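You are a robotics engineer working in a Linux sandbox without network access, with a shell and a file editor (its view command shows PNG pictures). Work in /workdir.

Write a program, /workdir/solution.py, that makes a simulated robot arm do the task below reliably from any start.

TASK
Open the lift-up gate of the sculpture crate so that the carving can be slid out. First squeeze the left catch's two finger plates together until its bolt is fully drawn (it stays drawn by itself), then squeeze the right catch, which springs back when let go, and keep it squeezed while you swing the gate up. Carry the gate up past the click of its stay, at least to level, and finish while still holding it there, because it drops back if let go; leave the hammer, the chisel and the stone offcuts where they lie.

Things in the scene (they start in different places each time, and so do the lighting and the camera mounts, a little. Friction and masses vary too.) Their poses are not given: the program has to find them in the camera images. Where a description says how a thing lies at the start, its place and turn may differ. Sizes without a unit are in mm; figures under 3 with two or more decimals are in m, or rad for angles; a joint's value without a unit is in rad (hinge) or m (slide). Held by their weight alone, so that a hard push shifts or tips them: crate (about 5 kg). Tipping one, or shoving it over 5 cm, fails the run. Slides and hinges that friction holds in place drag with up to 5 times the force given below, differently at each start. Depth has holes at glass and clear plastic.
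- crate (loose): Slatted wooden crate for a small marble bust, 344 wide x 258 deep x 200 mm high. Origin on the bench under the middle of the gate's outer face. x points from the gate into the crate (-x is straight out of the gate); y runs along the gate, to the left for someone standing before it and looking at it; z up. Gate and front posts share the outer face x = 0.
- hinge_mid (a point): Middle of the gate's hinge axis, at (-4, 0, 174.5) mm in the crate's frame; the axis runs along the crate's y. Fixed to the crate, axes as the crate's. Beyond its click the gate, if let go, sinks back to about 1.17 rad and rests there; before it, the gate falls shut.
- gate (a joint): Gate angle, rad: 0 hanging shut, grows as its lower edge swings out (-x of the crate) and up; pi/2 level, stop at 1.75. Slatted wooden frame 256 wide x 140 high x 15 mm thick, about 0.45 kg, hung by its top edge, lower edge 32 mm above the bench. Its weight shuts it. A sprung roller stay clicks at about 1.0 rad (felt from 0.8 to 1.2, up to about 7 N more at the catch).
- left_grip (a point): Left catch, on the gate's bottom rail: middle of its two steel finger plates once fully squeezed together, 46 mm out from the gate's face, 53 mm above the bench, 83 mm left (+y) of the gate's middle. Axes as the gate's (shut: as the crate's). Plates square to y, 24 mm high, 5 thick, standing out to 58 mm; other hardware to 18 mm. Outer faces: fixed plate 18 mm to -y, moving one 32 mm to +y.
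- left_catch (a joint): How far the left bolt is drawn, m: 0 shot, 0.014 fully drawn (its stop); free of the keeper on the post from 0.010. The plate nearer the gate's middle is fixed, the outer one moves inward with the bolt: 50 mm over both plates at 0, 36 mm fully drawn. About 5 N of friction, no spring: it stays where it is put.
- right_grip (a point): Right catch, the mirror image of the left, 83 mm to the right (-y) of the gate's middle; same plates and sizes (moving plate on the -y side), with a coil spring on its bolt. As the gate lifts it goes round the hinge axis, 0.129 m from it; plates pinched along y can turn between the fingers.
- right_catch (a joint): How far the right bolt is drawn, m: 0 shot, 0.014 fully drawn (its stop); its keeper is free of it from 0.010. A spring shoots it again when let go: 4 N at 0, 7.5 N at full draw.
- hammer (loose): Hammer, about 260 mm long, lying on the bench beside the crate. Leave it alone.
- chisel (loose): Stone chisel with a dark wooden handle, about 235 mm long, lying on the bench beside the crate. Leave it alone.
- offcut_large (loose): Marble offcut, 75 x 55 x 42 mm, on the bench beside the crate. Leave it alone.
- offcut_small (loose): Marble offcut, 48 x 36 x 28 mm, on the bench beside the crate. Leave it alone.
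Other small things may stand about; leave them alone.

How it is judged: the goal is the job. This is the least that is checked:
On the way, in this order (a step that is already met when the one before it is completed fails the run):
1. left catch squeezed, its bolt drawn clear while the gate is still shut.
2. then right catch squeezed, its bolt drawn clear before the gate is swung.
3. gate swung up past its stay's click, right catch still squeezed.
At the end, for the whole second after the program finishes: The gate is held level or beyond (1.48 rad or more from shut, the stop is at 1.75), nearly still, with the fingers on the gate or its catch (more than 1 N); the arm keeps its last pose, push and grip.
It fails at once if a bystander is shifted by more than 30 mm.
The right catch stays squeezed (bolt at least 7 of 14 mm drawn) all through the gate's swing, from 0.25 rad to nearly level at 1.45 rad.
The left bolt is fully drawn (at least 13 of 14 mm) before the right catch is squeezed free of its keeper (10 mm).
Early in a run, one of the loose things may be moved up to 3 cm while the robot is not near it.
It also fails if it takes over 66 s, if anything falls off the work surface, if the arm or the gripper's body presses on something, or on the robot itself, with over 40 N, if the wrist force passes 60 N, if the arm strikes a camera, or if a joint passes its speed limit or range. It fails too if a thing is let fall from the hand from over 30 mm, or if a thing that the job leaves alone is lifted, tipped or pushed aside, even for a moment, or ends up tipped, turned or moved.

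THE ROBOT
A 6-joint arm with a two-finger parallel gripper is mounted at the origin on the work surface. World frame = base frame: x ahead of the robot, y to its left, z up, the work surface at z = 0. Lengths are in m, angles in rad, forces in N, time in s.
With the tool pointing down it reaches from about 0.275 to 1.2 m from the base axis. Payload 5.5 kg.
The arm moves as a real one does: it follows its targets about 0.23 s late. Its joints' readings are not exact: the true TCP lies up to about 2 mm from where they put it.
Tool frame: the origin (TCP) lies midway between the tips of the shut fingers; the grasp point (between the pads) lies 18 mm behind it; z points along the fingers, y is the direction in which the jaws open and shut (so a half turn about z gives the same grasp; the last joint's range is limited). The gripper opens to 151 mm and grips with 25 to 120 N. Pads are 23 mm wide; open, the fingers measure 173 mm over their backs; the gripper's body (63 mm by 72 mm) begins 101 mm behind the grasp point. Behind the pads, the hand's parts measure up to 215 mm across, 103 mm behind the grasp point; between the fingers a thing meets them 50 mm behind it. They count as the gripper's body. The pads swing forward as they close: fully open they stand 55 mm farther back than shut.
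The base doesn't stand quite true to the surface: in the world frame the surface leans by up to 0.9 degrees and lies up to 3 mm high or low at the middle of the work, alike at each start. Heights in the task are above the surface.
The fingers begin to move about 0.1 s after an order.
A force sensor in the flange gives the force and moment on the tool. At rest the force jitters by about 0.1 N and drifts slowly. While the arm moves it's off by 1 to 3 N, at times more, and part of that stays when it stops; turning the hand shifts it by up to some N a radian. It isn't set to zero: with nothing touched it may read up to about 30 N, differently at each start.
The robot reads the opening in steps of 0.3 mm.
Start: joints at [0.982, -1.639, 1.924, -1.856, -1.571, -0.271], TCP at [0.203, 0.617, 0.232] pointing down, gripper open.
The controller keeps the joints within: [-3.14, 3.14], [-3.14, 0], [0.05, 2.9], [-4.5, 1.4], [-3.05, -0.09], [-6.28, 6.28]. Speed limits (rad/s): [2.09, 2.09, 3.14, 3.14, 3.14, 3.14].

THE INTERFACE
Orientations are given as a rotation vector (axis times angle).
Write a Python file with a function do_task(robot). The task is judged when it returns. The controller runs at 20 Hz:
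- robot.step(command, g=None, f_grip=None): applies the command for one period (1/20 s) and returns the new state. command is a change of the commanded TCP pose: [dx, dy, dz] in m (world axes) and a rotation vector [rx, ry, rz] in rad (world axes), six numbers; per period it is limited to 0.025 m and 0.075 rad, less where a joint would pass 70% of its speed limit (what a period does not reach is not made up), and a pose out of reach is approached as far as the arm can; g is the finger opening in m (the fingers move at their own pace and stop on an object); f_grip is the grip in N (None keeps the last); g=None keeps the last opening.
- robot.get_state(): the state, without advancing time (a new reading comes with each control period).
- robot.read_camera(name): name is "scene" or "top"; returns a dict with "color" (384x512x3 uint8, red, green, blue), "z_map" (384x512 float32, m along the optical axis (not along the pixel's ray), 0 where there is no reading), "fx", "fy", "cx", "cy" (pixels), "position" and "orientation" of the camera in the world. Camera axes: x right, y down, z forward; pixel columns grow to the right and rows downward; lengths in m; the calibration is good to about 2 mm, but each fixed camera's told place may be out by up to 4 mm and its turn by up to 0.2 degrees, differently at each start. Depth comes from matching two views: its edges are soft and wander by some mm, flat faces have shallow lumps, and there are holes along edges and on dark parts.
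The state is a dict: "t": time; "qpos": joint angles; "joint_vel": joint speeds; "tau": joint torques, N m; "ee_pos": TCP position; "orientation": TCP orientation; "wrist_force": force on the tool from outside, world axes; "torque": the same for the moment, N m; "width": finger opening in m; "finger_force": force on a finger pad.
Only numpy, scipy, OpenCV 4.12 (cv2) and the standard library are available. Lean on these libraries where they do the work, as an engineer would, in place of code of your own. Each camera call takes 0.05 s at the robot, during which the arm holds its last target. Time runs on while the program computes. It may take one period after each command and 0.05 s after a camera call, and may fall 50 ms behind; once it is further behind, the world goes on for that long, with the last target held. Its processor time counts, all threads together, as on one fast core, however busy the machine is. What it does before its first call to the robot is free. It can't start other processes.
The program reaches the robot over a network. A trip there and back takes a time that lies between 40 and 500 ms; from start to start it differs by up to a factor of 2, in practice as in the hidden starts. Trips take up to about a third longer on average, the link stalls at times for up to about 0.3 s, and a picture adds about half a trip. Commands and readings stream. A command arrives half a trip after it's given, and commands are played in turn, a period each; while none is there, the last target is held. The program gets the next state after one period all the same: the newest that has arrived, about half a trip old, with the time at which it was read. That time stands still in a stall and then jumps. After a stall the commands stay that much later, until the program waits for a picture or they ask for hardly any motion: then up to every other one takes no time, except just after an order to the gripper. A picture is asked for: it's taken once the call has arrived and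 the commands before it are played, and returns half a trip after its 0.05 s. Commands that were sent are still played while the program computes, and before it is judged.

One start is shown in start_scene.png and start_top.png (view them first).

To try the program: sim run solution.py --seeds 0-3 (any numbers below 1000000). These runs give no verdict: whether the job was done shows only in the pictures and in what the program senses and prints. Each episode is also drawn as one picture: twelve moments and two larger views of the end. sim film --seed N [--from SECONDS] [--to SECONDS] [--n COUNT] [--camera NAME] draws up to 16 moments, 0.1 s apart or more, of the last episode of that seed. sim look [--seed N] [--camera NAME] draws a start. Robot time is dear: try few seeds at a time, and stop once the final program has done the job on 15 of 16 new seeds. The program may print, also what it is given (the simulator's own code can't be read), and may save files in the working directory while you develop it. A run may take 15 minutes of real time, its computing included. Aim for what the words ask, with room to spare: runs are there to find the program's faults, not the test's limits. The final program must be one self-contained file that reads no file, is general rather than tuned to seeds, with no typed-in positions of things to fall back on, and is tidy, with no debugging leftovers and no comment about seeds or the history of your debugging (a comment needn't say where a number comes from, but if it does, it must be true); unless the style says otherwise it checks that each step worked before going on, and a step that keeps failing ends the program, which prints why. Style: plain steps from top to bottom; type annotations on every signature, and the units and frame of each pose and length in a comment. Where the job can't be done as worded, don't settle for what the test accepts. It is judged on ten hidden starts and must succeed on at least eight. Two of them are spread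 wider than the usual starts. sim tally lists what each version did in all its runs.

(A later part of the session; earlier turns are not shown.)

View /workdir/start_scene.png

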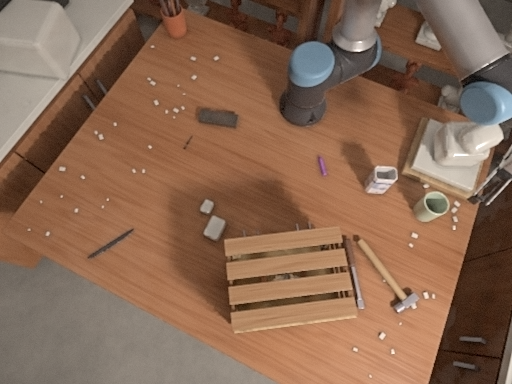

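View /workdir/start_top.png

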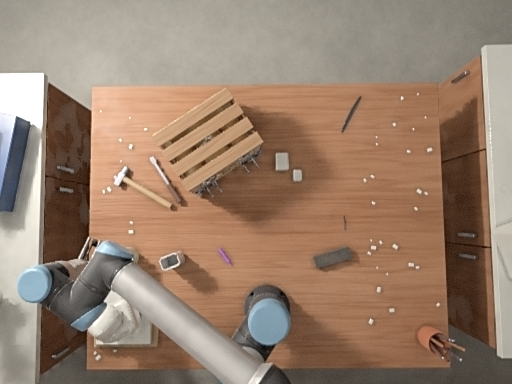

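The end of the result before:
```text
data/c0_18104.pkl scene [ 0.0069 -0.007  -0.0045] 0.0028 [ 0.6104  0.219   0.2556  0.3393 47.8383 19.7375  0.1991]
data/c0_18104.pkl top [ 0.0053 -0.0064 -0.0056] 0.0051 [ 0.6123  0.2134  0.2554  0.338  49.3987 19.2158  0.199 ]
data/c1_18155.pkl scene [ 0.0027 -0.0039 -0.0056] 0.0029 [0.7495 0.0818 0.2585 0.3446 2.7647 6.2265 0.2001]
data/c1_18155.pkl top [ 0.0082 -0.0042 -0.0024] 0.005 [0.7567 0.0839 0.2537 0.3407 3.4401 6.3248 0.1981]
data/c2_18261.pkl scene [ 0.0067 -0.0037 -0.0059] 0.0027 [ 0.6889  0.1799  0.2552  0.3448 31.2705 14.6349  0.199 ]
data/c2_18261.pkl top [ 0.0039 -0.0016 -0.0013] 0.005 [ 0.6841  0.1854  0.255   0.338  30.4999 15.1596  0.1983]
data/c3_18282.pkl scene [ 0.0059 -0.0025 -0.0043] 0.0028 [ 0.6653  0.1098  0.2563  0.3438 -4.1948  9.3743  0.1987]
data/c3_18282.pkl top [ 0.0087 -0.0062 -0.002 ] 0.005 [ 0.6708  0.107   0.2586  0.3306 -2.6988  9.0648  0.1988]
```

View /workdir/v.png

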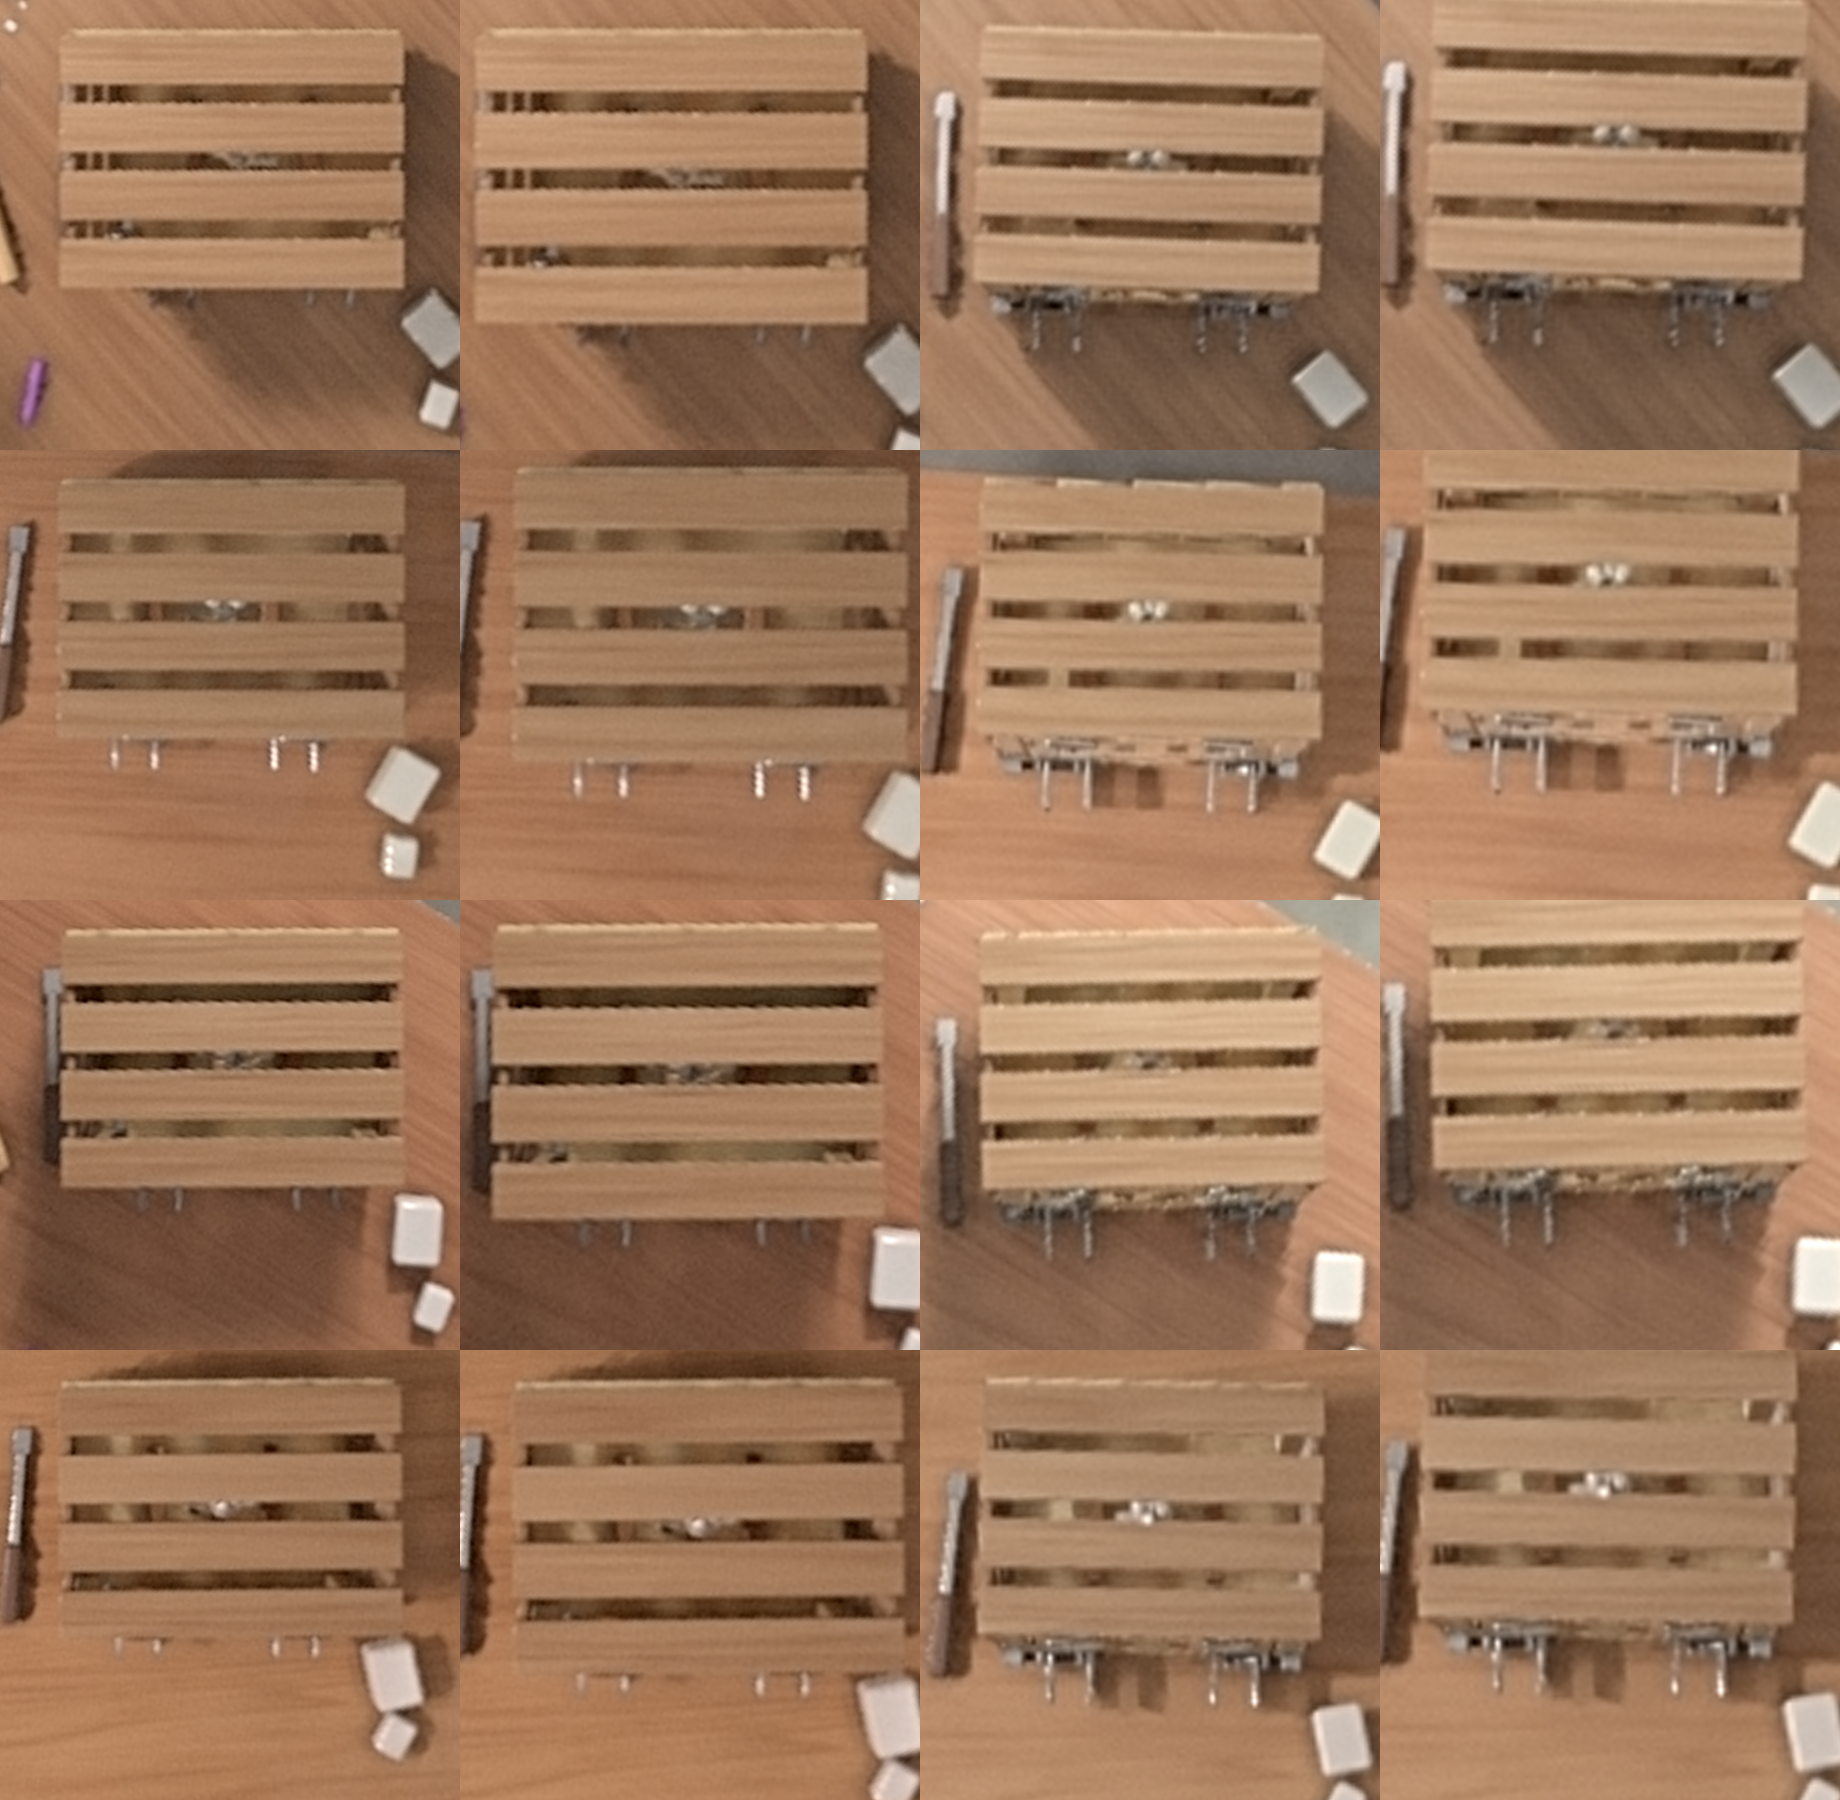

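```bash
cd /workdir; cat > base.py <<'E'
from __future__ import annotations
from dataclasses import dataclass
from typing import Any
import cv2
import numpy as np
from scipy import ndimage
from scipy.optimize import least_squares
from scipy.spatial.transform import Rotation
Array=np.ndarray
DT=.05
LID=np.array([.258,.344]); LID_Z=.2
def find_lid(image):
    z=image['z_map']; v,u=np.indices(z.shape)
    rays=np.dstack([(u-image['cx'])/image['fx'],(v-image['cy'])/image['fy'],np.ones(z.shape)])@Rotation.from_rotvec(image['orientation']).as_matrix().T
    eye=np.asarray(image['position'])
    P=eye+rays*z[...,None]
    b=P[(z>0)&(abs(P[...,2])<.025)&(np.hypot(P[...,0],P[...,1])<.9)][::7]
    for _ in range(4):
        A=np.c_[b[:,:2],np.ones(len(b))];pl=np.linalg.lstsq(A,b[:,2],rcond=None)[0];r=b[:,2]-A@pl;b=b[abs(r)<2.5*r.std()]
    n=np.array([-pl[0],-pl[1],1.])
    H=P@n-pl[2]
    m=((z>0)&(abs(H-LID_Z)<.025)).astype(np.uint8)
    m=cv2.morphologyEx(m,cv2.MORPH_OPEN,np.ones((2,2),np.uint8),anchor=(0,0)) if 0 else m
    m=cv2.morphologyEx(m,cv2.MORPH_CLOSE,cv2.getStructuringElement(cv2.MORPH_ELLIPSE,(13,13)))
    best=None
    for c in cv2.findContours(m,cv2.RETR_EXTERNAL,cv2.CHAIN_APPROX_NONE)[0]:
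        if len(c)<150: continue
        r=rays[c[:,0,1],c[:,0,0]]
        e=(eye+r*((LID_Z+pl[2]-eye@n)/(r@n))[:,None])[:,:2]
        ctr,(w,h),a=cv2.minAreaRect(e.astype('f4'))
        if w>h:w,h,a=h,w,a+90
        if abs(np.array([w,h])-LID).max()>.03: continue
        a=np.radians(a)
        if np.cos(a)*ctr[0]+np.sin(a)*ctr[1]<0:a-=np.pi
        def res(p):
            c_,s=np.cos(p[2]),np.sin(p[2])
            return (abs((e-p[:2])@np.array([[c_,-s],[s,c_]]))-LID/2).max(1)-p[3]
        f=least_squares(res,[*ctr,a,0],loss='soft_l1',f_scale=.002)
        best=(f.x,pl,np.std(f.fun))
    return best
def crate_pose(fits):
    x=np.average([f[0] for f in fits],axis=0,weights=[.6,.4][:len(fits)]);pl=np.mean([f[1] for f in fits],axis=0)
    up=np.array([-pl[0],-pl[1],1]);up/=np.linalg.norm(up)
    ey=np.cross(up,[np.cos(x[2]),np.sin(x[2]),0]);ey/=np.linalg.norm(ey);ex=np.cross(ey,up)
    top=np.array([x[0],x[1],x[:2]@pl[:2]+pl[2]+LID_Z])
    return top-up*LID_Z-ex*LID[0]/2,Rotation.from_matrix(np.c_[ex,ey,up])
E
cat > t1.py <<'E'
from base import *
import pickle,glob,time
for f in sorted(glob.glob('data/c*.pkl')):
    d=pickle.load(open(f,'rb'))
    for n in('scene','top'):
        for c in d[n]:
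            t=time.time();x,pl,s=find_lid(c);print(f,n,(x[[0,1,3]]*1e3).round(1),np.degrees(x[2]).round(2),round(s*1e3,1),round(time.time()-t,3))
E
python3 t1.py
cat base.py > e1.py; cat >> e1.py <<'E'
import pickle
def do_task(robot):
    s=robot.get_state(); C={'p':s['ee_pos'].copy(),'r':Rotation.from_rotvec(s['orientation']),'g':.151,'s':s}; log=[]
    def send(p,r,g=None,f=None,tag=''):
        if g is not None:C['g']=g
        C['s']=s=robot.step(np.r_[p-C['p'],(r*C['r'].inv()).as_rotvec()],g,f);C['p']=p;C['r']=r
        log.append((tag,p,r.as_rotvec(),C['g'],s));return s
    def glide(p,r,T,g=None,tag=''):
        p0,r0=C['p'],C['r'];w=(r*r0.inv()).as_rotvec();n=int(T/DT)
        for i in range(1,n+1):
            a=.5-.5*np.cos(np.pi*i/n);send(p0+a*(p-p0),Rotation.from_rotvec(a*w)*r0,g if i==1 else None,tag=tag)
    def hold(T,tag=''):
        for _ in range(int(T/DT)):send(C['p'],C['r'],tag=tag)
    o,Rc=crate_pose([find_lid(robot.read_camera(n)) for n in('scene','top')])
    W=lambda *p:o+Rc.apply(p)
    tool=lambda ph:Rc*Rotation.from_euler('y',-ph)*Rotation.from_euler('x',np.pi)
    r=tool(.26);ax=r.apply([0,0,1])
    glide(C['p']+[0,0,.1],C['r'],.8,.074)
    G=W(-.044,.090,.055)+ax*.018
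    glide(G-ax*.28,r,3);hold(.5)
    print(find_lid(robot.read_camera('scene')))
    glide(G-ax*.05,r,1.8);glide(G,r,1.5);hold(1.5,'in')
    F0=C['s']['wrist_force'];ey=Rc.apply([0,1,0])
    g=.074
    while g>.045 and abs((C['s']['wrist_force']-F0)@ey)<2:
        g-=.0002;send(C['p'],r,g,40,'close')
    hold(1.5,'touched')
    sg=np.sign((C['s']['wrist_force']-F0)@ey)
    for k in range(3):
        glide(C['p']+sg*ey*.0005,r,.1,tag='back');hold(1,'back')
    g=.03;send(C['p'],r,g,60,'sq')
    for k in range(100):
        f=(C['s']['wrist_force']-F0)@ey
        send(C['p']+ey*np.clip(f*.0002,-.004,.004)*DT,r,tag='sq')
    send(C['p'],r,.066,tag='open');hold(1.5,'open')
    pickle.dump((o,Rc.as_rotvec(),F0,log),open('/workdir/data/e1.pkl','wb'))
E
sim run e1.py --seeds 3
cat > p1.py <<'E'
import pickle,numpy as np
from scipy.spatial.transform import Rotation as R
o,rc,F0,log=pickle.load(open('data/e1.pkl','rb'));Rc=R.from_rotvec(rc).inv()
np.set_printoptions(suppress=True,precision=2,linewidth=200)
for i,(tag,p,r,g,s) in enumerate(log):
    if (tag and i%2==0) or i%10==0: print(i,tag,round(s['t'],2),Rc.apply(p-o)*1e3,Rc.apply(s['ee_pos']-o)*1e3,round(g*1e3,1),round(s['width']*1e3,1),Rc.apply(s['wrist_force']-F0),round(s['finger_force'],1))
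print(s['qpos'])
E
python3 p1.py; ls pics
```

```text
data/c0_18104.pkl scene [612.7 219.5  -5.5] 47.86 2.5 0.033
data/c0_18104.pkl scene [612.3 219.9  -5.2] 47.67 2.4 0.018
data/c0_18104.pkl top [611.1 212.2  -6.5] 48.56 3.0 0.016
data/c0_18104.pkl top [611.5 212.2  -6.9] 48.0 3.5 0.018
data/c1_18155.pkl scene [750.2  83.3  -4.3] 2.55 2.8 0.022
data/c1_18155.pkl scene [750.4  82.7  -4.5] 2.26 2.4 0.022
data/c1_18155.pkl top [753.2  83.2  -6.4] 2.82 3.2 0.02
data/c1_18155.pkl top [751.9  83.4  -6.6] 2.84 3.0 0.019
data/c2_18261.pkl scene [691.7 180.9  -5.4] 31.59 2.4 0.019
data/c2_18261.pkl scene [691.8 181.4  -6. ] 31.59 2.4 0.018
data/c2_18261.pkl top [682.7 183.5  -6.9] 31.25 3.5 0.017
data/c2_18261.pkl top [683.5 183.3  -6.5] 30.99 3.5 0.018
data/c3_18282.pkl scene [666.8 111.   -4.9] -3.71 2.5 0.019
data/c3_18282.pkl scene [667.2 111.3  -5.4] -3.65 2.5 0.018
data/c3_18282.pkl top [669.9 107.2  -7.8] -3.42 4.5 0.018
data/c3_18282.pkl top [669.8 108.2  -7.3] -3.14 4.7 0.018
seed 3: ran (27.25 s)
  peaks (forces smoothed over 0.04 s; joint_speed as a share of its limit): {'wrist_N': 29.23, 'joint_speed': 0.45}
  printed:
    (array([ 0.61267944,  0.21992679,  0.83436273, -0.00548083]), array([ 0.00687559, -0.00735387, -0.00464126]), np.float64(0.0024473349959858084))
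seed 3 drawn, picture: /workdir/pics/film_5_3.png
1 run
0  0.3 [153.63 572.1  241.65] [153.63 572.11 240.69] 74.0 150.8 [0.71 0.7  0.41] 0.0
10  0.79 [153.57 571.34 318.46] [153.64 571.83 268.85] 74.0 91.3 [ 0.07  1.37 -2.01] 0.0
20  1.29 [149.04 562.92 340.13] [153.72 570.87 336.01] 74.0 74.1 [ 0.68  0.82 -0.1 ] 0.0
30  1.79 [114.75 500.66 335.92] [137.28 541.13 338.73] 74.0 74.1 [ 0.63 -0.03  0.21] 0.0
40  2.29 [ 55.38 392.82 328.64] [ 91.3  456.39 333.61] 74.0 74.1 [1.13 0.44 0.4 ] 0.0
50  2.79 [-13.18 268.3  320.23] [ 26.45 337.68 325.82] 74.0 74.1 [ 0.02 -0.51  0.09] 0.0
60  3.28 [-72.56 160.46 312.95] [-38.85 219.62 317.32] 74.0 74.1 [ 1.05 -0.88  0.04] 0.0
70  3.79 [-106.84   98.2   308.75] [-89.71 128.25 310.73] 74.0 74.1 [ 1.03  0.18 -0.03] 0.0
80  4.29 [-111.36   90.    308.19] [-110.24   91.89  308.31] 74.0 74.1 [ 0.5  -0.18  0.21] 0.0
90  4.93 [-108.59   90.    297.78] [-111.18   89.99  307.68] 74.0 74.1 [-0.05  0.59  0.29] 0.0
100  5.43 [-89.44  90.   225.82] [-101.53   89.57  271.67] 74.0 74.1 [0.44 0.1  1.49] 0.0
110  5.93 [-64.83  90.   133.31] [-78.27  89.06 184.63] 74.0 74.1 [1.09 0.28 1.04] 0.0
120  6.44 [-52.34  90.    86.35] [-57.38  89.62 105.55] 74.0 74.1 [ 0.55  0.28 -0.28] 0.0
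130  6.93 [-49.58  90.    75.97] [-51.76  89.97  84.25] 74.0 74.1 [0.23 0.16 0.58] 0.0
140  7.43 [-43.19  90.    51.94] [-46.85  89.91  65.84] 74.0 74.1 [ 0.24  0.08 -0.15] 0.0
150  7.93 [-39.41  90.    37.74] [-41.32  89.98  44.92] 74.0 74.1 [0.22 0.16 0.97] 0.0
152 in 8.04 [-39.37  90.    37.6 ] [-40.49  90.01  41.72] 74.0 74.1 [0.22 0.18 0.66] 0.0
154 in 8.13 [-39.37  90.    37.6 ] [-39.98  90.03  39.8 ] 74.0 74.1 [-0.68 -0.08  0.2 ] 0.0
156 in 8.23 [-39.37  90.    37.6 ] [-39.65  90.04  38.58] 74.0 74.1 [ 0.16  0.05 -0.18] 0.0
158 in 8.33 [-39.37  90.    37.6 ] [-39.5   90.03  38.01] 74.0 74.1 [ 0.19 -0.42 -0.01] 0.0
160 in 8.43 [-39.37  90.    37.6 ] [-39.43  90.01  37.77] 74.0 74.1 [ 0.01 -0.28  0.26] 0.0
162 in 8.53 [-39.37  90.    37.6 ] [-39.4   90.    37.67] 74.0 74.1 [ 0.02 -0.16  0.08] 0.0
164 in 8.63 [-39.37  90.    37.6 ] [-39.38  90.    37.63] 74.0 74.1 [ 0.27  0.24 -0.52] 0.0
166 in 8.73 [-39.37  90.    37.6 ] [-39.38  90.    37.61] 74.0 74.1 [-0.13  0.09  0.  ] 0.0
168 in 8.83 [-39.37  90.    37.6 ] [-39.37  90.    37.61] 74.0 74.1 [-0.18  0.02  0.45] 0.0
170 in 8.93 [-39.37  90.    37.6 ] [-39.37  90.    37.61] 74.0 74.1 [0.2  0.15 0.13] 0.0
172 in 9.03 [-39.37  90.    37.6 ] [-39.37  90.    37.61] 74.0 74.1 [ 0.18  0.24 -0.38] 0.0
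174 in 9.13 [-39.37  90.    37.6 ] [-39.37  90.    37.61] 74.0 74.1 [ 0.22 -0.16 -0.35] 0.0
176 in 9.23 [-39.37  90.    37.6 ] [-39.37  90.    37.6 ] 74.0 74.1 [ 0.06 -0.03 -0.26] 0.0
178 in 9.33 [-39.37  90.    37.6 ] [-39.37  90.    37.61] 74.0 74.1 [0.08 0.02 0.15] 0.0
180 in 9.43 [-39.37  90.    37.6 ] [-39.37  90.    37.6 ] 74.0 74.1 [0.24 0.29 0.09] 0.0
182 close 9.53 [-39.37  90.    37.6 ] [-39.37  90.    37.6 ] 73.8 74.1 [0.09 0.31 0.23] 0.0
184 close 9.63 [-39.37  90.    37.6 ] [-39.37  90.    37.6 ] 73.4 74.1 [0.03 0.26 0.07] 0.0
186 close 9.73 [-39.37  90.    37.6 ] [-39.37  90.    37.6 ] 73.0 73.8 [0.11 0.06 0.09] 0.0
188 close 9.82 [-39.37  90.    37.6 ] [-39.37  90.    37.61] 72.6 73.1 [ 0.1   0.2  -0.08] 0.0
190 close 9.93 [-39.37  90.    37.6 ] [-39.37  90.    37.61] 72.2 72.8 [ 0.18  0.09 -0.06] 0.0
192 close 10.03 [-39.37  90.    37.6 ] [-39.37  90.    37.61] 71.8 72.5 [ 0.23  0.28 -0.17] 0.0
194 close 10.13 [-39.37  90.    37.6 ] [-39.37  90.    37.61] 71.4 72.1 [-0.24  0.24  0.45] 0.0
196 close 10.23 [-39.37  90.    37.6 ] [-39.37  90.    37.6 ] 71.0 71.5 [-0.1   0.02  0.04] 0.0
198 close 10.32 [-39.37  90.    37.6 ] [-39.37  90.    37.61] 70.6 71.2 [0.03 0.51 0.02] 0.0
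200 close 10.44 [-39.37  90.    37.6 ] [-39.37  90.    37.6 ] 70.2 70.8 [-0.06  0.1  -0.15] 0.0
202 close 10.53 [-39.37  90.    37.6 ] [-39.37  90.    37.6 ] 69.8 70.5 [0.19 0.11 0.24] 0.0
204 close 10.63 [-39.37  90.    37.6 ] [-39.37  90.    37.61] 69.4 69.9 [0.18 0.61 0.14] 0.0
206 close 10.73 [-39.37  90.    37.6 ] [-39.37  90.    37.6 ] 69.0 69.5 [ 0.08 -0.02 -0.12] 0.0
208 close 10.83 [-39.37  90.    37.6 ] [-39.37  90.    37.61] 68.6 69.2 [0.2  0.27 0.13] 0.0
210 close 10.93 [-39.37  90.    37.6 ] [-39.37  90.    37.6 ] 68.2 68.9 [0.19 0.03 0.03] 0.0
212 close 11.03 [-39.37  90.    37.6 ] [-39.37  90.    37.6 ] 67.8 68.6 [0.07 0.33 0.19] 0.0
214 close 11.08 [-39.37  90.    37.6 ] [-39.37  90.    37.6 ] 67.4 68.2 [ 0.44  0.02 -0.16] 0.0
216 close 11.22 [-39.37  90.    37.6 ] [-39.37  90.    37.6 ] 67.0 67.6 [0.19 0.33 0.03] 0.0
218 close 11.32 [-39.37  90.    37.6 ] [-39.37  90.    37.61] 66.6 67.3 [-0.07  0.08 -0.26] 0.0
220 close 11.44 [-39.37  90.    37.6 ] [-39.37  90.    37.6 ] 66.2 66.9 [ 0.1   0.08 -0.23] 0.0
222 close 11.53 [-39.37  90.    37.6 ] [-39.37  90.    37.6 ] 65.8 66.6 [0.01 0.36 0.03] 0.0
224 close 11.63 [-39.37  90.    37.6 ] [-39.37  90.    37.61] 65.4 66.3 [0.06 0.29 0.16] 0.0
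226 close 11.74 [-39.37  90.    37.6 ] [-39.37  90.    37.61] 65.0 65.7 [0.27 0.25 0.1 ] 0.0
228 close 11.83 [-39.37  90.    37.6 ] [-39.37  90.    37.6 ] 64.6 65.3 [-0.18  0.14  0.03] 0.0
230 close 11.93 [-39.37  90.    37.6 ] [-39.37  90.    37.6 ] 64.2 65.0 [ 0.15 -0.15 -0.19] 0.0
232 close 12.04 [-39.37  90.    37.6 ] [-39.37  90.    37.61] 63.8 64.7 [ 0.06  0.31 -0.05] 0.0
234 close 12.12 [-39.37  90.    37.6 ] [-39.37  90.    37.6 ] 63.4 64.3 [-0.13  0.4  -0.05] 0.0
236 close 12.22 [-39.37  90.    37.6 ] [-39.37  90.    37.61] 63.0 63.7 [0.18 0.37 0.07] 0.0
238 close 12.32 [-39.37  90.    37.6 ] [-39.37  90.    37.6 ] 62.6 63.4 [ 0.21 -0.05 -0.22] 0.0
240 close 12.43 [-39.37  90.    37.6 ] [-39.37  90.    37.6 ] 62.2 63.0 [ 0.22  0.21 -0.16] 0.0
242 close 12.54 [-39.37  90.    37.6 ] [-39.37  90.    37.6 ] 61.8 62.7 [0.35 0.46 0.  ] 0.0
244 close 12.63 [-39.37  90.    37.6 ] [-39.37  90.    37.6 ] 61.4 62.1 [ 0.15  0.36 -0.05] 0.0
246 close 12.72 [-39.37  90.    37.6 ] [-39.37  90.    37.6 ] 61.0 61.8 [ 0.08  0.13 -0.05] 0.0
248 close 12.82 [-39.37  90.    37.6 ] [-39.37  90.    37.6 ] 60.6 61.4 [0.2  0.01 0.08] 0.0
250 close 12.93 [-39.37  90.    37.6 ] [-39.37  90.    37.61] 60.2 61.1 [ 0.31  0.14 -0.18] 0.0
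252 close 12.99 [-39.37  90.    37.6 ] [-39.37  90.    37.61] 59.8 60.8 [ 0.13  0.28 -0.17] 0.0
254 close 13.13 [-39.37  90.    37.6 ] [-39.37  90.    37.61] 59.4 60.1 [0.03 0.08 0.08] 0.0
256 close 13.23 [-39.37  90.    37.6 ] [-39.37  90.    37.61] 59.0 59.8 [ 0.07  0.14 -0.22] 0.0
258 close 13.33 [-39.37  90.    37.6 ] [-39.37  90.    37.61] 58.6 59.5 [-0.09  0.42 -0.14] 0.0
260 close 13.43 [-39.37  90.    37.6 ] [-39.37  90.    37.61] 58.2 59.1 [ 0.41 -0.19 -0.35] 0.0
262 close 13.53 [-39.37  90.    37.6 ] [-39.37  90.    37.6 ] 57.8 58.5 [ 0.2   0.14 -0.2 ] 0.0
264 close 13.63 [-39.37  90.    37.6 ] [-39.37  90.    37.6 ] 57.4 58.2 [ 0.51  0.37 -0.12] 0.0
266 close 13.74 [-39.37  90.    37.6 ] [-39.37  90.    37.6 ] 57.0 57.9 [0.12 0.14 0.02] 0.0
268 close 13.83 [-39.37  90.    37.6 ] [-39.37  90.    37.61] 56.6 57.5 [0.42 0.23 0.03] 0.0
270 close 13.93 [-39.37  90.    37.6 ] [-39.37  90.    37.6 ] 56.2 56.9 [ 0.04  0.14 -0.16] 0.0
272 close 14.03 [-39.37  90.    37.6 ] [-39.37  90.    37.6 ] 55.8 56.5 [-0.17  0.26  0.06] 0.0
274 close 14.13 [-39.37  90.    37.6 ] [-39.37  90.    37.6 ] 55.4 56.2 [ 0.17  0.19 -0.17] 0.0
276 close 14.24 [-39.37  90.    37.6 ] [-39.37  90.    37.6 ] 55.0 55.9 [ 0.23  0.16 -0.3 ] 0.0
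278 close 14.34 [-39.37  90.    37.6 ] [-39.37  90.    37.6 ] 54.6 55.2 [ 0.42  0.51 -0.  ] 0.1
280 close 14.43 [-39.37  90.    37.6 ] [-39.37  90.1   37.57] 54.2 54.9 [0.02 1.7  1.74] 0.9
282 touched 14.53 [-39.37  90.    37.6 ] [-39.37  90.22  37.52] 54.0 54.6 [-1.18  3.95  3.19] 1.7
284 touched 14.64 [-39.37  90.    37.6 ] [-39.37  90.35  37.47] 54.0 54.3 [-2.26  5.61  4.79] 2.6
286 touched 14.73 [-39.37  90.    37.6 ] [-39.37  90.42  37.45] 54.0 53.9 [-2.12  6.79  5.74] 3.0
288 touched 14.83 [-39.37  90.    37.6 ] [-39.37  90.42  37.46] 54.0 53.9 [-2.45  6.99  5.49] 3.0
290 touched 14.93 [-39.37  90.    37.6 ] [-39.37  90.42  37.46] 54.0 53.9 [-2.19  6.58  5.66] 3.0
292 touched 14.93 [-39.37  90.    37.6 ] [-39.37  90.42  37.46] 54.0 53.9 [-2.19  6.58  5.66] 3.0
294 touched 14.93 [-39.37  90.    37.6 ] [-39.37  90.42  37.46] 54.0 53.9 [-2.19  6.58  5.66] 3.0
296 touched 15.23 [-39.37  90.    37.6 ] [-39.37  90.43  37.46] 54.0 53.9 [-2.44  6.53  5.11] 3.0
298 touched 15.33 [-39.37  90.    37.6 ] [-39.37  90.42  37.46] 54.0 53.9 [-2.07  6.49  5.38] 3.0
300 touched 15.44 [-39.37  90.    37.6 ] [-39.37  90.42  37.46] 54.0 53.9 [-2.55  6.56  5.26] 3.0
302 touched 15.53 [-39.37  90.    37.6 ] [-39.37  90.42  37.46] 54.0 53.9 [-2.27  6.54  5.34] 3.0
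304 touched 15.63 [-39.37  90.    37.6 ] [-39.37  90.42  37.46] 54.0 53.9 [-2.19  6.67  5.7 ] 3.0
306 touched 15.72 [-39.37  90.    37.6 ] [-39.37  90.42  37.46] 54.0 53.9 [-2.36  6.65  5.32] 3.0
308 touched 15.83 [-39.37  90.    37.6 ] [-39.37  90.42  37.46] 54.0 53.9 [-2.1   6.24  5.39] 3.0
310 touched 15.94 [-39.37  90.    37.6 ] [-39.37  90.43  37.46] 54.0 53.9 [-2.16  6.54  5.26] 3.0
312 back 16.03 [-39.37  90.25  37.6 ] [-39.37  90.42  37.46] 54.0 53.9 [-2.18  6.78  5.58] 3.0
314 back 16.13 [-39.37  90.5   37.6 ] [-39.37  90.43  37.46] 54.0 53.9 [-2.01  6.23  5.57] 3.0
316 back 16.24 [-39.37  90.5   37.6 ] [-39.36  90.48  37.52] 54.0 53.9 [-0.81  4.42  3.42] 2.0
318 back 16.33 [-39.37  90.5   37.6 ] [-39.35  90.54  37.54] 54.0 53.9 [-0.71  3.18  2.78] 1.4
320 back 16.43 [-39.37  90.5   37.6 ] [-39.35  90.58  37.57] 54.0 53.9 [-0.71  3.09  2.48] 1.1
322 back 16.53 [-39.37  90.5   37.6 ] [-39.36  90.6   37.56] 54.0 53.9 [-0.45  2.35  1.75] 0.9
324 back 16.64 [-39.37  90.5   37.6 ] [-39.36  90.62  37.54] 54.0 53.9 [-0.36  2.57  1.69] 0.8
326 back 16.73 [-39.37  90.5   37.6 ] [-39.37  90.62  37.55] 54.0 53.9 [-0.42  2.13  1.31] 0.8
328 back 16.82 [-39.37  90.5   37.6 ] [-39.37  90.62  37.56] 54.0 53.9 [-0.45  2.    1.2 ] 0.8
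330 back 16.93 [-39.37  90.5   37.6 ] [-39.37  90.62  37.56] 54.0 53.9 [-0.25  2.05  1.26] 0.8
332 back 17.03 [-39.37  90.5   37.6 ] [-39.37  90.62  37.56] 54.0 53.9 [-0.22  2.18  1.23] 0.8
334 back 17.13 [-39.37  90.75  37.6 ] [-39.37  90.62  37.56] 54.0 53.9 [-0.58  2.37  1.06] 0.7
336 back 17.23 [-39.37  91.    37.6 ] [-39.37  90.63  37.56] 54.0 53.9 [-0.23  1.67  1.41] 0.7
338 back 17.33 [-39.37  91.    37.6 ] [-39.36  90.69  37.61] 54.0 53.9 [-0.13  0.91  0.26] 0.2
340 back 17.43 [-39.37  91.    37.6 ] [-39.37  90.81  37.62] 54.0 53.9 [-0.35  0.84  0.39] 0.0
342 back 17.53 [-39.37  91.    37.6 ] [-39.37  90.92  37.6 ] 54.0 53.9 [-0.15  0.54  0.14] 0.0
344 back 17.63 [-39.37  91.    37.6 ] [-39.38  90.97  37.59] 54.0 53.9 [-0.03  0.14  0.2 ] 0.0
346 back 17.73 [-39.37  91.    37.6 ] [-39.37  90.99  37.59] 54.0 53.9 [0.12 0.71 0.02] 0.0
348 back 17.83 [-39.37  91.    37.6 ] [-39.37  90.99  37.6 ] 54.0 53.9 [-0.05  0.6   0.38] 0.0
350 back 17.93 [-39.37  91.    37.6 ] [-39.37  91.    37.6 ] 54.0 53.9 [0.2  0.36 0.11] 0.0
352 back 18.02 [-39.37  91.    37.6 ] [-39.37  91.    37.6 ] 54.0 53.9 [0.34 0.41 0.21] 0.0
354 back 18.13 [-39.37  91.    37.6 ] [-39.37  91.    37.6 ] 54.0 53.9 [0.09 0.33 0.16] 0.0
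356 back 18.23 [-39.37  91.25  37.6 ] [-39.37  91.    37.6 ] 54.0 53.9 [0.16 0.68 0.2 ] 0.0
358 back 18.33 [-39.37  91.5   37.6 ] [-39.37  91.    37.6 ] 54.0 53.9 [0.49 0.59 0.36] 0.0
360 back 18.43 [-39.37  91.5   37.6 ] [-39.37  91.11  37.63] 54.0 53.9 [0.01 0.34 0.26] 0.0
362 back 18.52 [-39.37  91.5   37.6 ] [-39.37  91.3   37.62] 54.0 53.9 [0.38 0.18 0.29] 0.0
364 back 18.63 [-39.37  91.5   37.6 ] [-39.37  91.42  37.6 ] 54.0 53.9 [ 0.24 -0.17 -0.11] 0.0
366 back 18.73 [-39.37  91.5   37.6 ] [-39.38  91.47  37.58] 54.0 53.9 [0.61 0.11 0.21] 0.0
368 back 18.83 [-39.37  91.5   37.6 ] [-39.37  91.49  37.59] 54.0 53.9 [ 0.7  -0.29 -0.14] 0.0
370 back 18.93 [-39.37  91.5   37.6 ] [-39.37  91.49  37.6 ] 54.0 53.9 [ 0.03 -0.02 -0.08] 0.0
372 back 19.03 [-39.37  91.5   37.6 ] [-39.37  91.5   37.6 ] 54.0 53.9 [0.19 0.   0.53] 0.0
374 back 19.14 [-39.37  91.5   37.6 ] [-39.37  91.5   37.6 ] 54.0 53.9 [ 0.17  0.12 -0.29] 0.0
376 back 19.23 [-39.37  91.5   37.6 ] [-39.37  91.5   37.6 ] 54.0 53.9 [ 0.26  0.4  -0.17] 0.0
378 sq 19.33 [-39.37  91.5   37.6 ] [-39.37  91.5   37.6 ] 30.0 53.9 [0.26 0.15 0.05] 0.0
380 sq 19.43 [-39.37  91.5   37.6 ] [-39.37  91.5   37.61] 30.0 53.9 [ 0.24 -0.1   0.25] 0.0
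382 sq 19.53 [-39.37  91.61  37.6 ] [-39.26  90.44  38.27] 30.0 42.9 [ -0.12 -12.83   7.13] 17.2
384 sq 19.62 [-39.37  91.39  37.6 ] [-38.67  89.42  39.32] 30.0 33.8 [-10.99  -0.07  27.24] 57.3
386 sq 19.73 [-39.37  91.37  37.6 ] [-38.69  89.44  39.37] 30.0 33.8 [-9.38 -1.45 24.6 ] 57.7
388 sq 19.83 [-39.37  91.35  37.6 ] [-38.7   89.4   39.37] 30.0 33.8 [-9.91 -0.73 25.52] 57.8
390 sq 19.93 [-39.37  91.33  37.6 ] [-38.71  89.37  39.36] 30.0 33.8 [-10.19   0.15  26.32] 57.9
392 sq 20.03 [-39.37  91.34  37.6 ] [-38.71  89.35  39.36] 30.0 33.8 [-10.56   0.13  26.64] 57.9
394 sq 20.13 [-39.37  91.35  37.6 ] [-38.71  89.34  39.35] 30.0 33.8 [-10.68   0.53  27.03] 58.0
396 sq 20.23 [-39.37  91.35  37.6 ] [-38.71  89.34  39.35] 30.0 33.8 [-10.73   0.59  27.27] 58.0
398 sq 20.33 [-39.37  91.36  37.6 ] [-38.71  89.34  39.35] 30.0 33.8 [-10.86   0.76  27.27] 58.0
400 sq 20.43 [-39.37  91.38  37.6 ] [-38.71  89.35  39.35] 30.0 33.8 [-10.73   0.66  26.9 ] 58.0
402 sq 20.53 [-39.37  91.39  37.6 ] [-38.7   89.35  39.35] 30.0 33.8 [-10.63   0.67  26.73] 58.0
404 sq 20.63 [-39.37  91.4   37.6 ] [-38.7   89.36  39.35] 30.0 33.8 [-10.54   0.21  26.47] 58.0
406 sq 20.73 [-39.37  91.4   37.6 ] [-38.7   89.37  39.36] 30.0 33.8 [-10.66   0.23  26.54] 57.9
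408 sq 20.83 [-39.37  91.4   37.6 ] [-38.7   89.37  39.36] 30.0 33.8 [-10.48   0.13  26.09] 57.9
410 sq 20.93 [-39.37  91.4   37.6 ] [-38.7   89.38  39.36] 30.0 33.8 [-9.93 -0.38 26.32] 57.9
412 sq 21.03 [-39.37  91.4   37.6 ] [-38.7   89.38  39.36] 30.0 33.8 [-9.96 -0.13 26.44] 57.9
414 sq 21.14 [-39.37  91.4   37.6 ] [-38.7   89.38  39.36] 30.0 33.8 [-10.05   0.    26.37] 57.9
416 sq 21.23 [-39.37  91.4   37.6 ] [-38.7   89.38  39.36] 30.0 33.8 [-10.01  -0.18  26.09] 57.9
418 sq 21.32 [-39.37  91.39  37.6 ] [-38.69  89.38  39.36] 30.0 33.8 [-10.12  -0.27  26.49] 57.9
420 sq 21.43 [-39.37  91.39  37.6 ] [-38.7   89.38  39.36] 30.0 33.8 [-10.07   0.04  26.11] 57.9
422 sq 21.53 [-39.37  91.39  37.6 ] [-38.7   89.38  39.36] 30.0 33.8 [-10.39   0.01  26.14] 57.9
424 sq 21.62 [-39.37  91.39  37.6 ] [-38.7   89.37  39.36] 30.0 33.8 [-10.38   0.19  26.53] 57.8
426 sq 21.74 [-39.37  91.39  37.6 ] [-38.7   89.37  39.36] 30.0 33.8 [-10.34  -0.09  26.46] 57.8
428 sq 21.83 [-39.37  91.39  37.6 ] [-38.7   89.37  39.36] 30.0 33.8 [-10.58   0.1   26.77] 57.8
430 sq 21.93 [-39.37  91.4   37.6 ] [-38.7   89.37  39.36] 30.0 33.8 [-10.42  -0.06  27.  ] 57.8
432 sq 22.03 [-39.37  91.4   37.6 ] [-38.7   89.37  39.36] 30.0 33.8 [-10.24   0.17  26.5 ] 57.9
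434 sq 22.13 [-39.37  91.4   37.6 ] [-38.7   89.37  39.36] 30.0 33.8 [-10.02   0.03  26.22] 57.9
436 sq 22.23 [-39.37  91.4   37.6 ] [-38.7   89.38  39.36] 30.0 33.8 [-10.3    0.04  26.3 ] 57.9
438 sq 22.33 [-39.37  91.4   37.6 ] [-38.7   89.38  39.36] 30.0 33.8 [-10.27   0.12  26.27] 57.9
440 sq 22.43 [-39.37  91.4   37.6 ] [-38.7   89.38  39.36] 30.0 33.8 [-10.3   0.1  26.1] 57.9
442 sq 22.53 [-39.37  91.4   37.6 ] [-38.7   89.38  39.36] 30.0 33.8 [-10.23  -0.37  25.95] 57.9
444 sq 22.63 [-39.37  91.4   37.6 ] [-38.69  89.38  39.36] 30.0 33.8 [-10.03  -0.16  26.37] 57.9
446 sq 22.73 [-39.37  91.4   37.6 ] [-38.69  89.38  39.36] 30.0 33.8 [-10.23  -0.08  26.25] 57.9
448 sq 22.83 [-39.37  91.4   37.6 ] [-38.7   89.38  39.36] 30.0 33.8 [-10.06  -0.14  26.24] 57.9
450 sq 22.94 [-39.37  91.39  37.6 ] [-38.7   89.38  39.36] 30.0 33.8 [-10.09   0.08  26.72] 57.8
452 sq 23.02 [-39.37  91.39  37.6 ] [-38.7   89.38  39.36] 30.0 33.8 [-10.35   0.17  26.35] 57.8
454 sq 23.13 [-39.37  91.4   37.6 ] [-38.7   89.37  39.36] 30.0 33.8 [-10.34   0.06  26.16] 57.8
456 sq 23.24 [-39.37  91.39  37.6 ] [-38.7   89.38  39.36] 30.0 33.8 [-10.06   0.13  26.21] 57.8
458 sq 23.33 [-39.37  91.39  37.6 ] [-38.7   89.38  39.36] 30.0 33.8 [-10.15  -0.1   26.45] 57.8
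460 sq 23.43 [-39.37  91.39  37.6 ] [-38.7   89.38  39.36] 30.0 33.8 [-10.13  -0.34  26.16] 57.8
462 sq 23.53 [-39.37  91.39  37.6 ] [-38.7   89.37  39.36] 30.0 33.8 [-10.31   0.06  26.43] 57.8
464 sq 23.63 [-39.37  91.39  37.6 ] [-38.7   89.37  39.36] 30.0 33.8 [-10.24  -0.06  26.55] 57.8
466 sq 23.73 [-39.37  91.39  37.6 ] [-38.7   89.37  39.36] 30.0 33.8 [-9.95  0.07 26.84] 57.8
468 sq 23.83 [-39.37  91.39  37.6 ] [-38.7   89.37  39.36] 30.0 33.8 [-9.99  0.13 26.53] 57.8
470 sq 23.94 [-39.37  91.39  37.6 ] [-38.7   89.37  39.36] 30.0 33.8 [-9.88  0.07 26.72] 57.8
472 sq 24.03 [-39.37  91.39  37.6 ] [-38.7   89.37  39.36] 30.0 33.8 [-10.29   0.19  26.41] 57.8
474 sq 24.12 [-39.37  91.39  37.6 ] [-38.7   89.37  39.36] 30.0 33.8 [-10.14   0.25  26.79] 57.8
476 sq 24.23 [-39.37  91.4   37.6 ] [-38.7   89.37  39.36] 30.0 33.8 [-10.06   0.15  26.41] 57.8
478 sq 24.34 [-39.37  91.39  37.6 ] [-38.7   89.37  39.36] 30.0 33.8 [-10.     0.01  26.2 ] 57.8
480 open 24.44 [-39.37  91.39  37.6 ] [-38.7   89.37  39.36] 66.0 33.8 [-10.     0.21  26.58] 57.8
482 open 24.53 [-39.37  91.39  37.6 ] [-38.77  89.73  39.06] 66.0 37.7 [1.25 0.04 1.38] 0.0
484 open 24.63 [-39.37  91.39  37.6 ] [-39.34  91.28  37.73] 66.0 53.3 [ 0.14  0.07 -0.02] 0.0
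486 open 24.73 [-39.37  91.39  37.6 ] [-39.37  91.38  37.62] 66.0 66.0 [ 0.54 -0.17  0.24] 0.0
488 open 24.84 [-39.37  91.39  37.6 ] [-39.37  91.39  37.61] 66.0 66.0 [0.52 0.15 0.18] 0.0
490 open 24.93 [-39.37  91.39  37.6 ] [-39.37  91.39  37.6 ] 66.0 66.0 [ 0.44 -0.12 -0.  ] 0.0
492 open 25.03 [-39.37  91.39  37.6 ] [-39.37  91.39  37.6 ] 66.0 66.0 [ 0.53 -0.13  0.19] 0.0
494 open 25.13 [-39.37  91.39  37.6 ] [-39.37  91.39  37.6 ] 66.0 66.0 [ 0.55 -0.05  0.11] 0.0
496 open 25.23 [-39.37  91.39  37.6 ] [-39.37  91.39  37.6 ] 66.0 66.0 [0.76 0.16 0.06] 0.0
498 open 25.33 [-39.37  91.39  37.6 ] [-39.37  91.39  37.6 ] 66.0 66.0 [ 0.35 -0.08  0.44] 0.0
500 open 25.43 [-39.37  91.39  37.6 ] [-39.37  91.39  37.6 ] 66.0 66.0 [ 0.55 -0.01  0.46] 0.0
502 open 25.53 [-39.37  91.39  37.6 ] [-39.37  91.39  37.6 ] 66.0 66.0 [ 0.38 -0.18 -0.03] 0.0
504 open 25.62 [-39.37  91.39  37.6 ] [-39.37  91.39  37.6 ] 66.0 66.0 [0.27 0.17 0.51] 0.0
506 open 25.73 [-39.37  91.39  37.6 ] [-39.37  91.39  37.6 ] 66.0 66.0 [0.03 0.08 0.14] 0.0
508 open 25.84 [-39.37  91.39  37.6 ] [-39.37  91.39  37.61] 66.0 66.0 [ 0.66  0.02 -0.16] 0.0
[-0.28 -2.    2.62 -2.32 -1.34 -1.1 ]
film_5_3.png
```

View /workdir/pics/film_5_3.png

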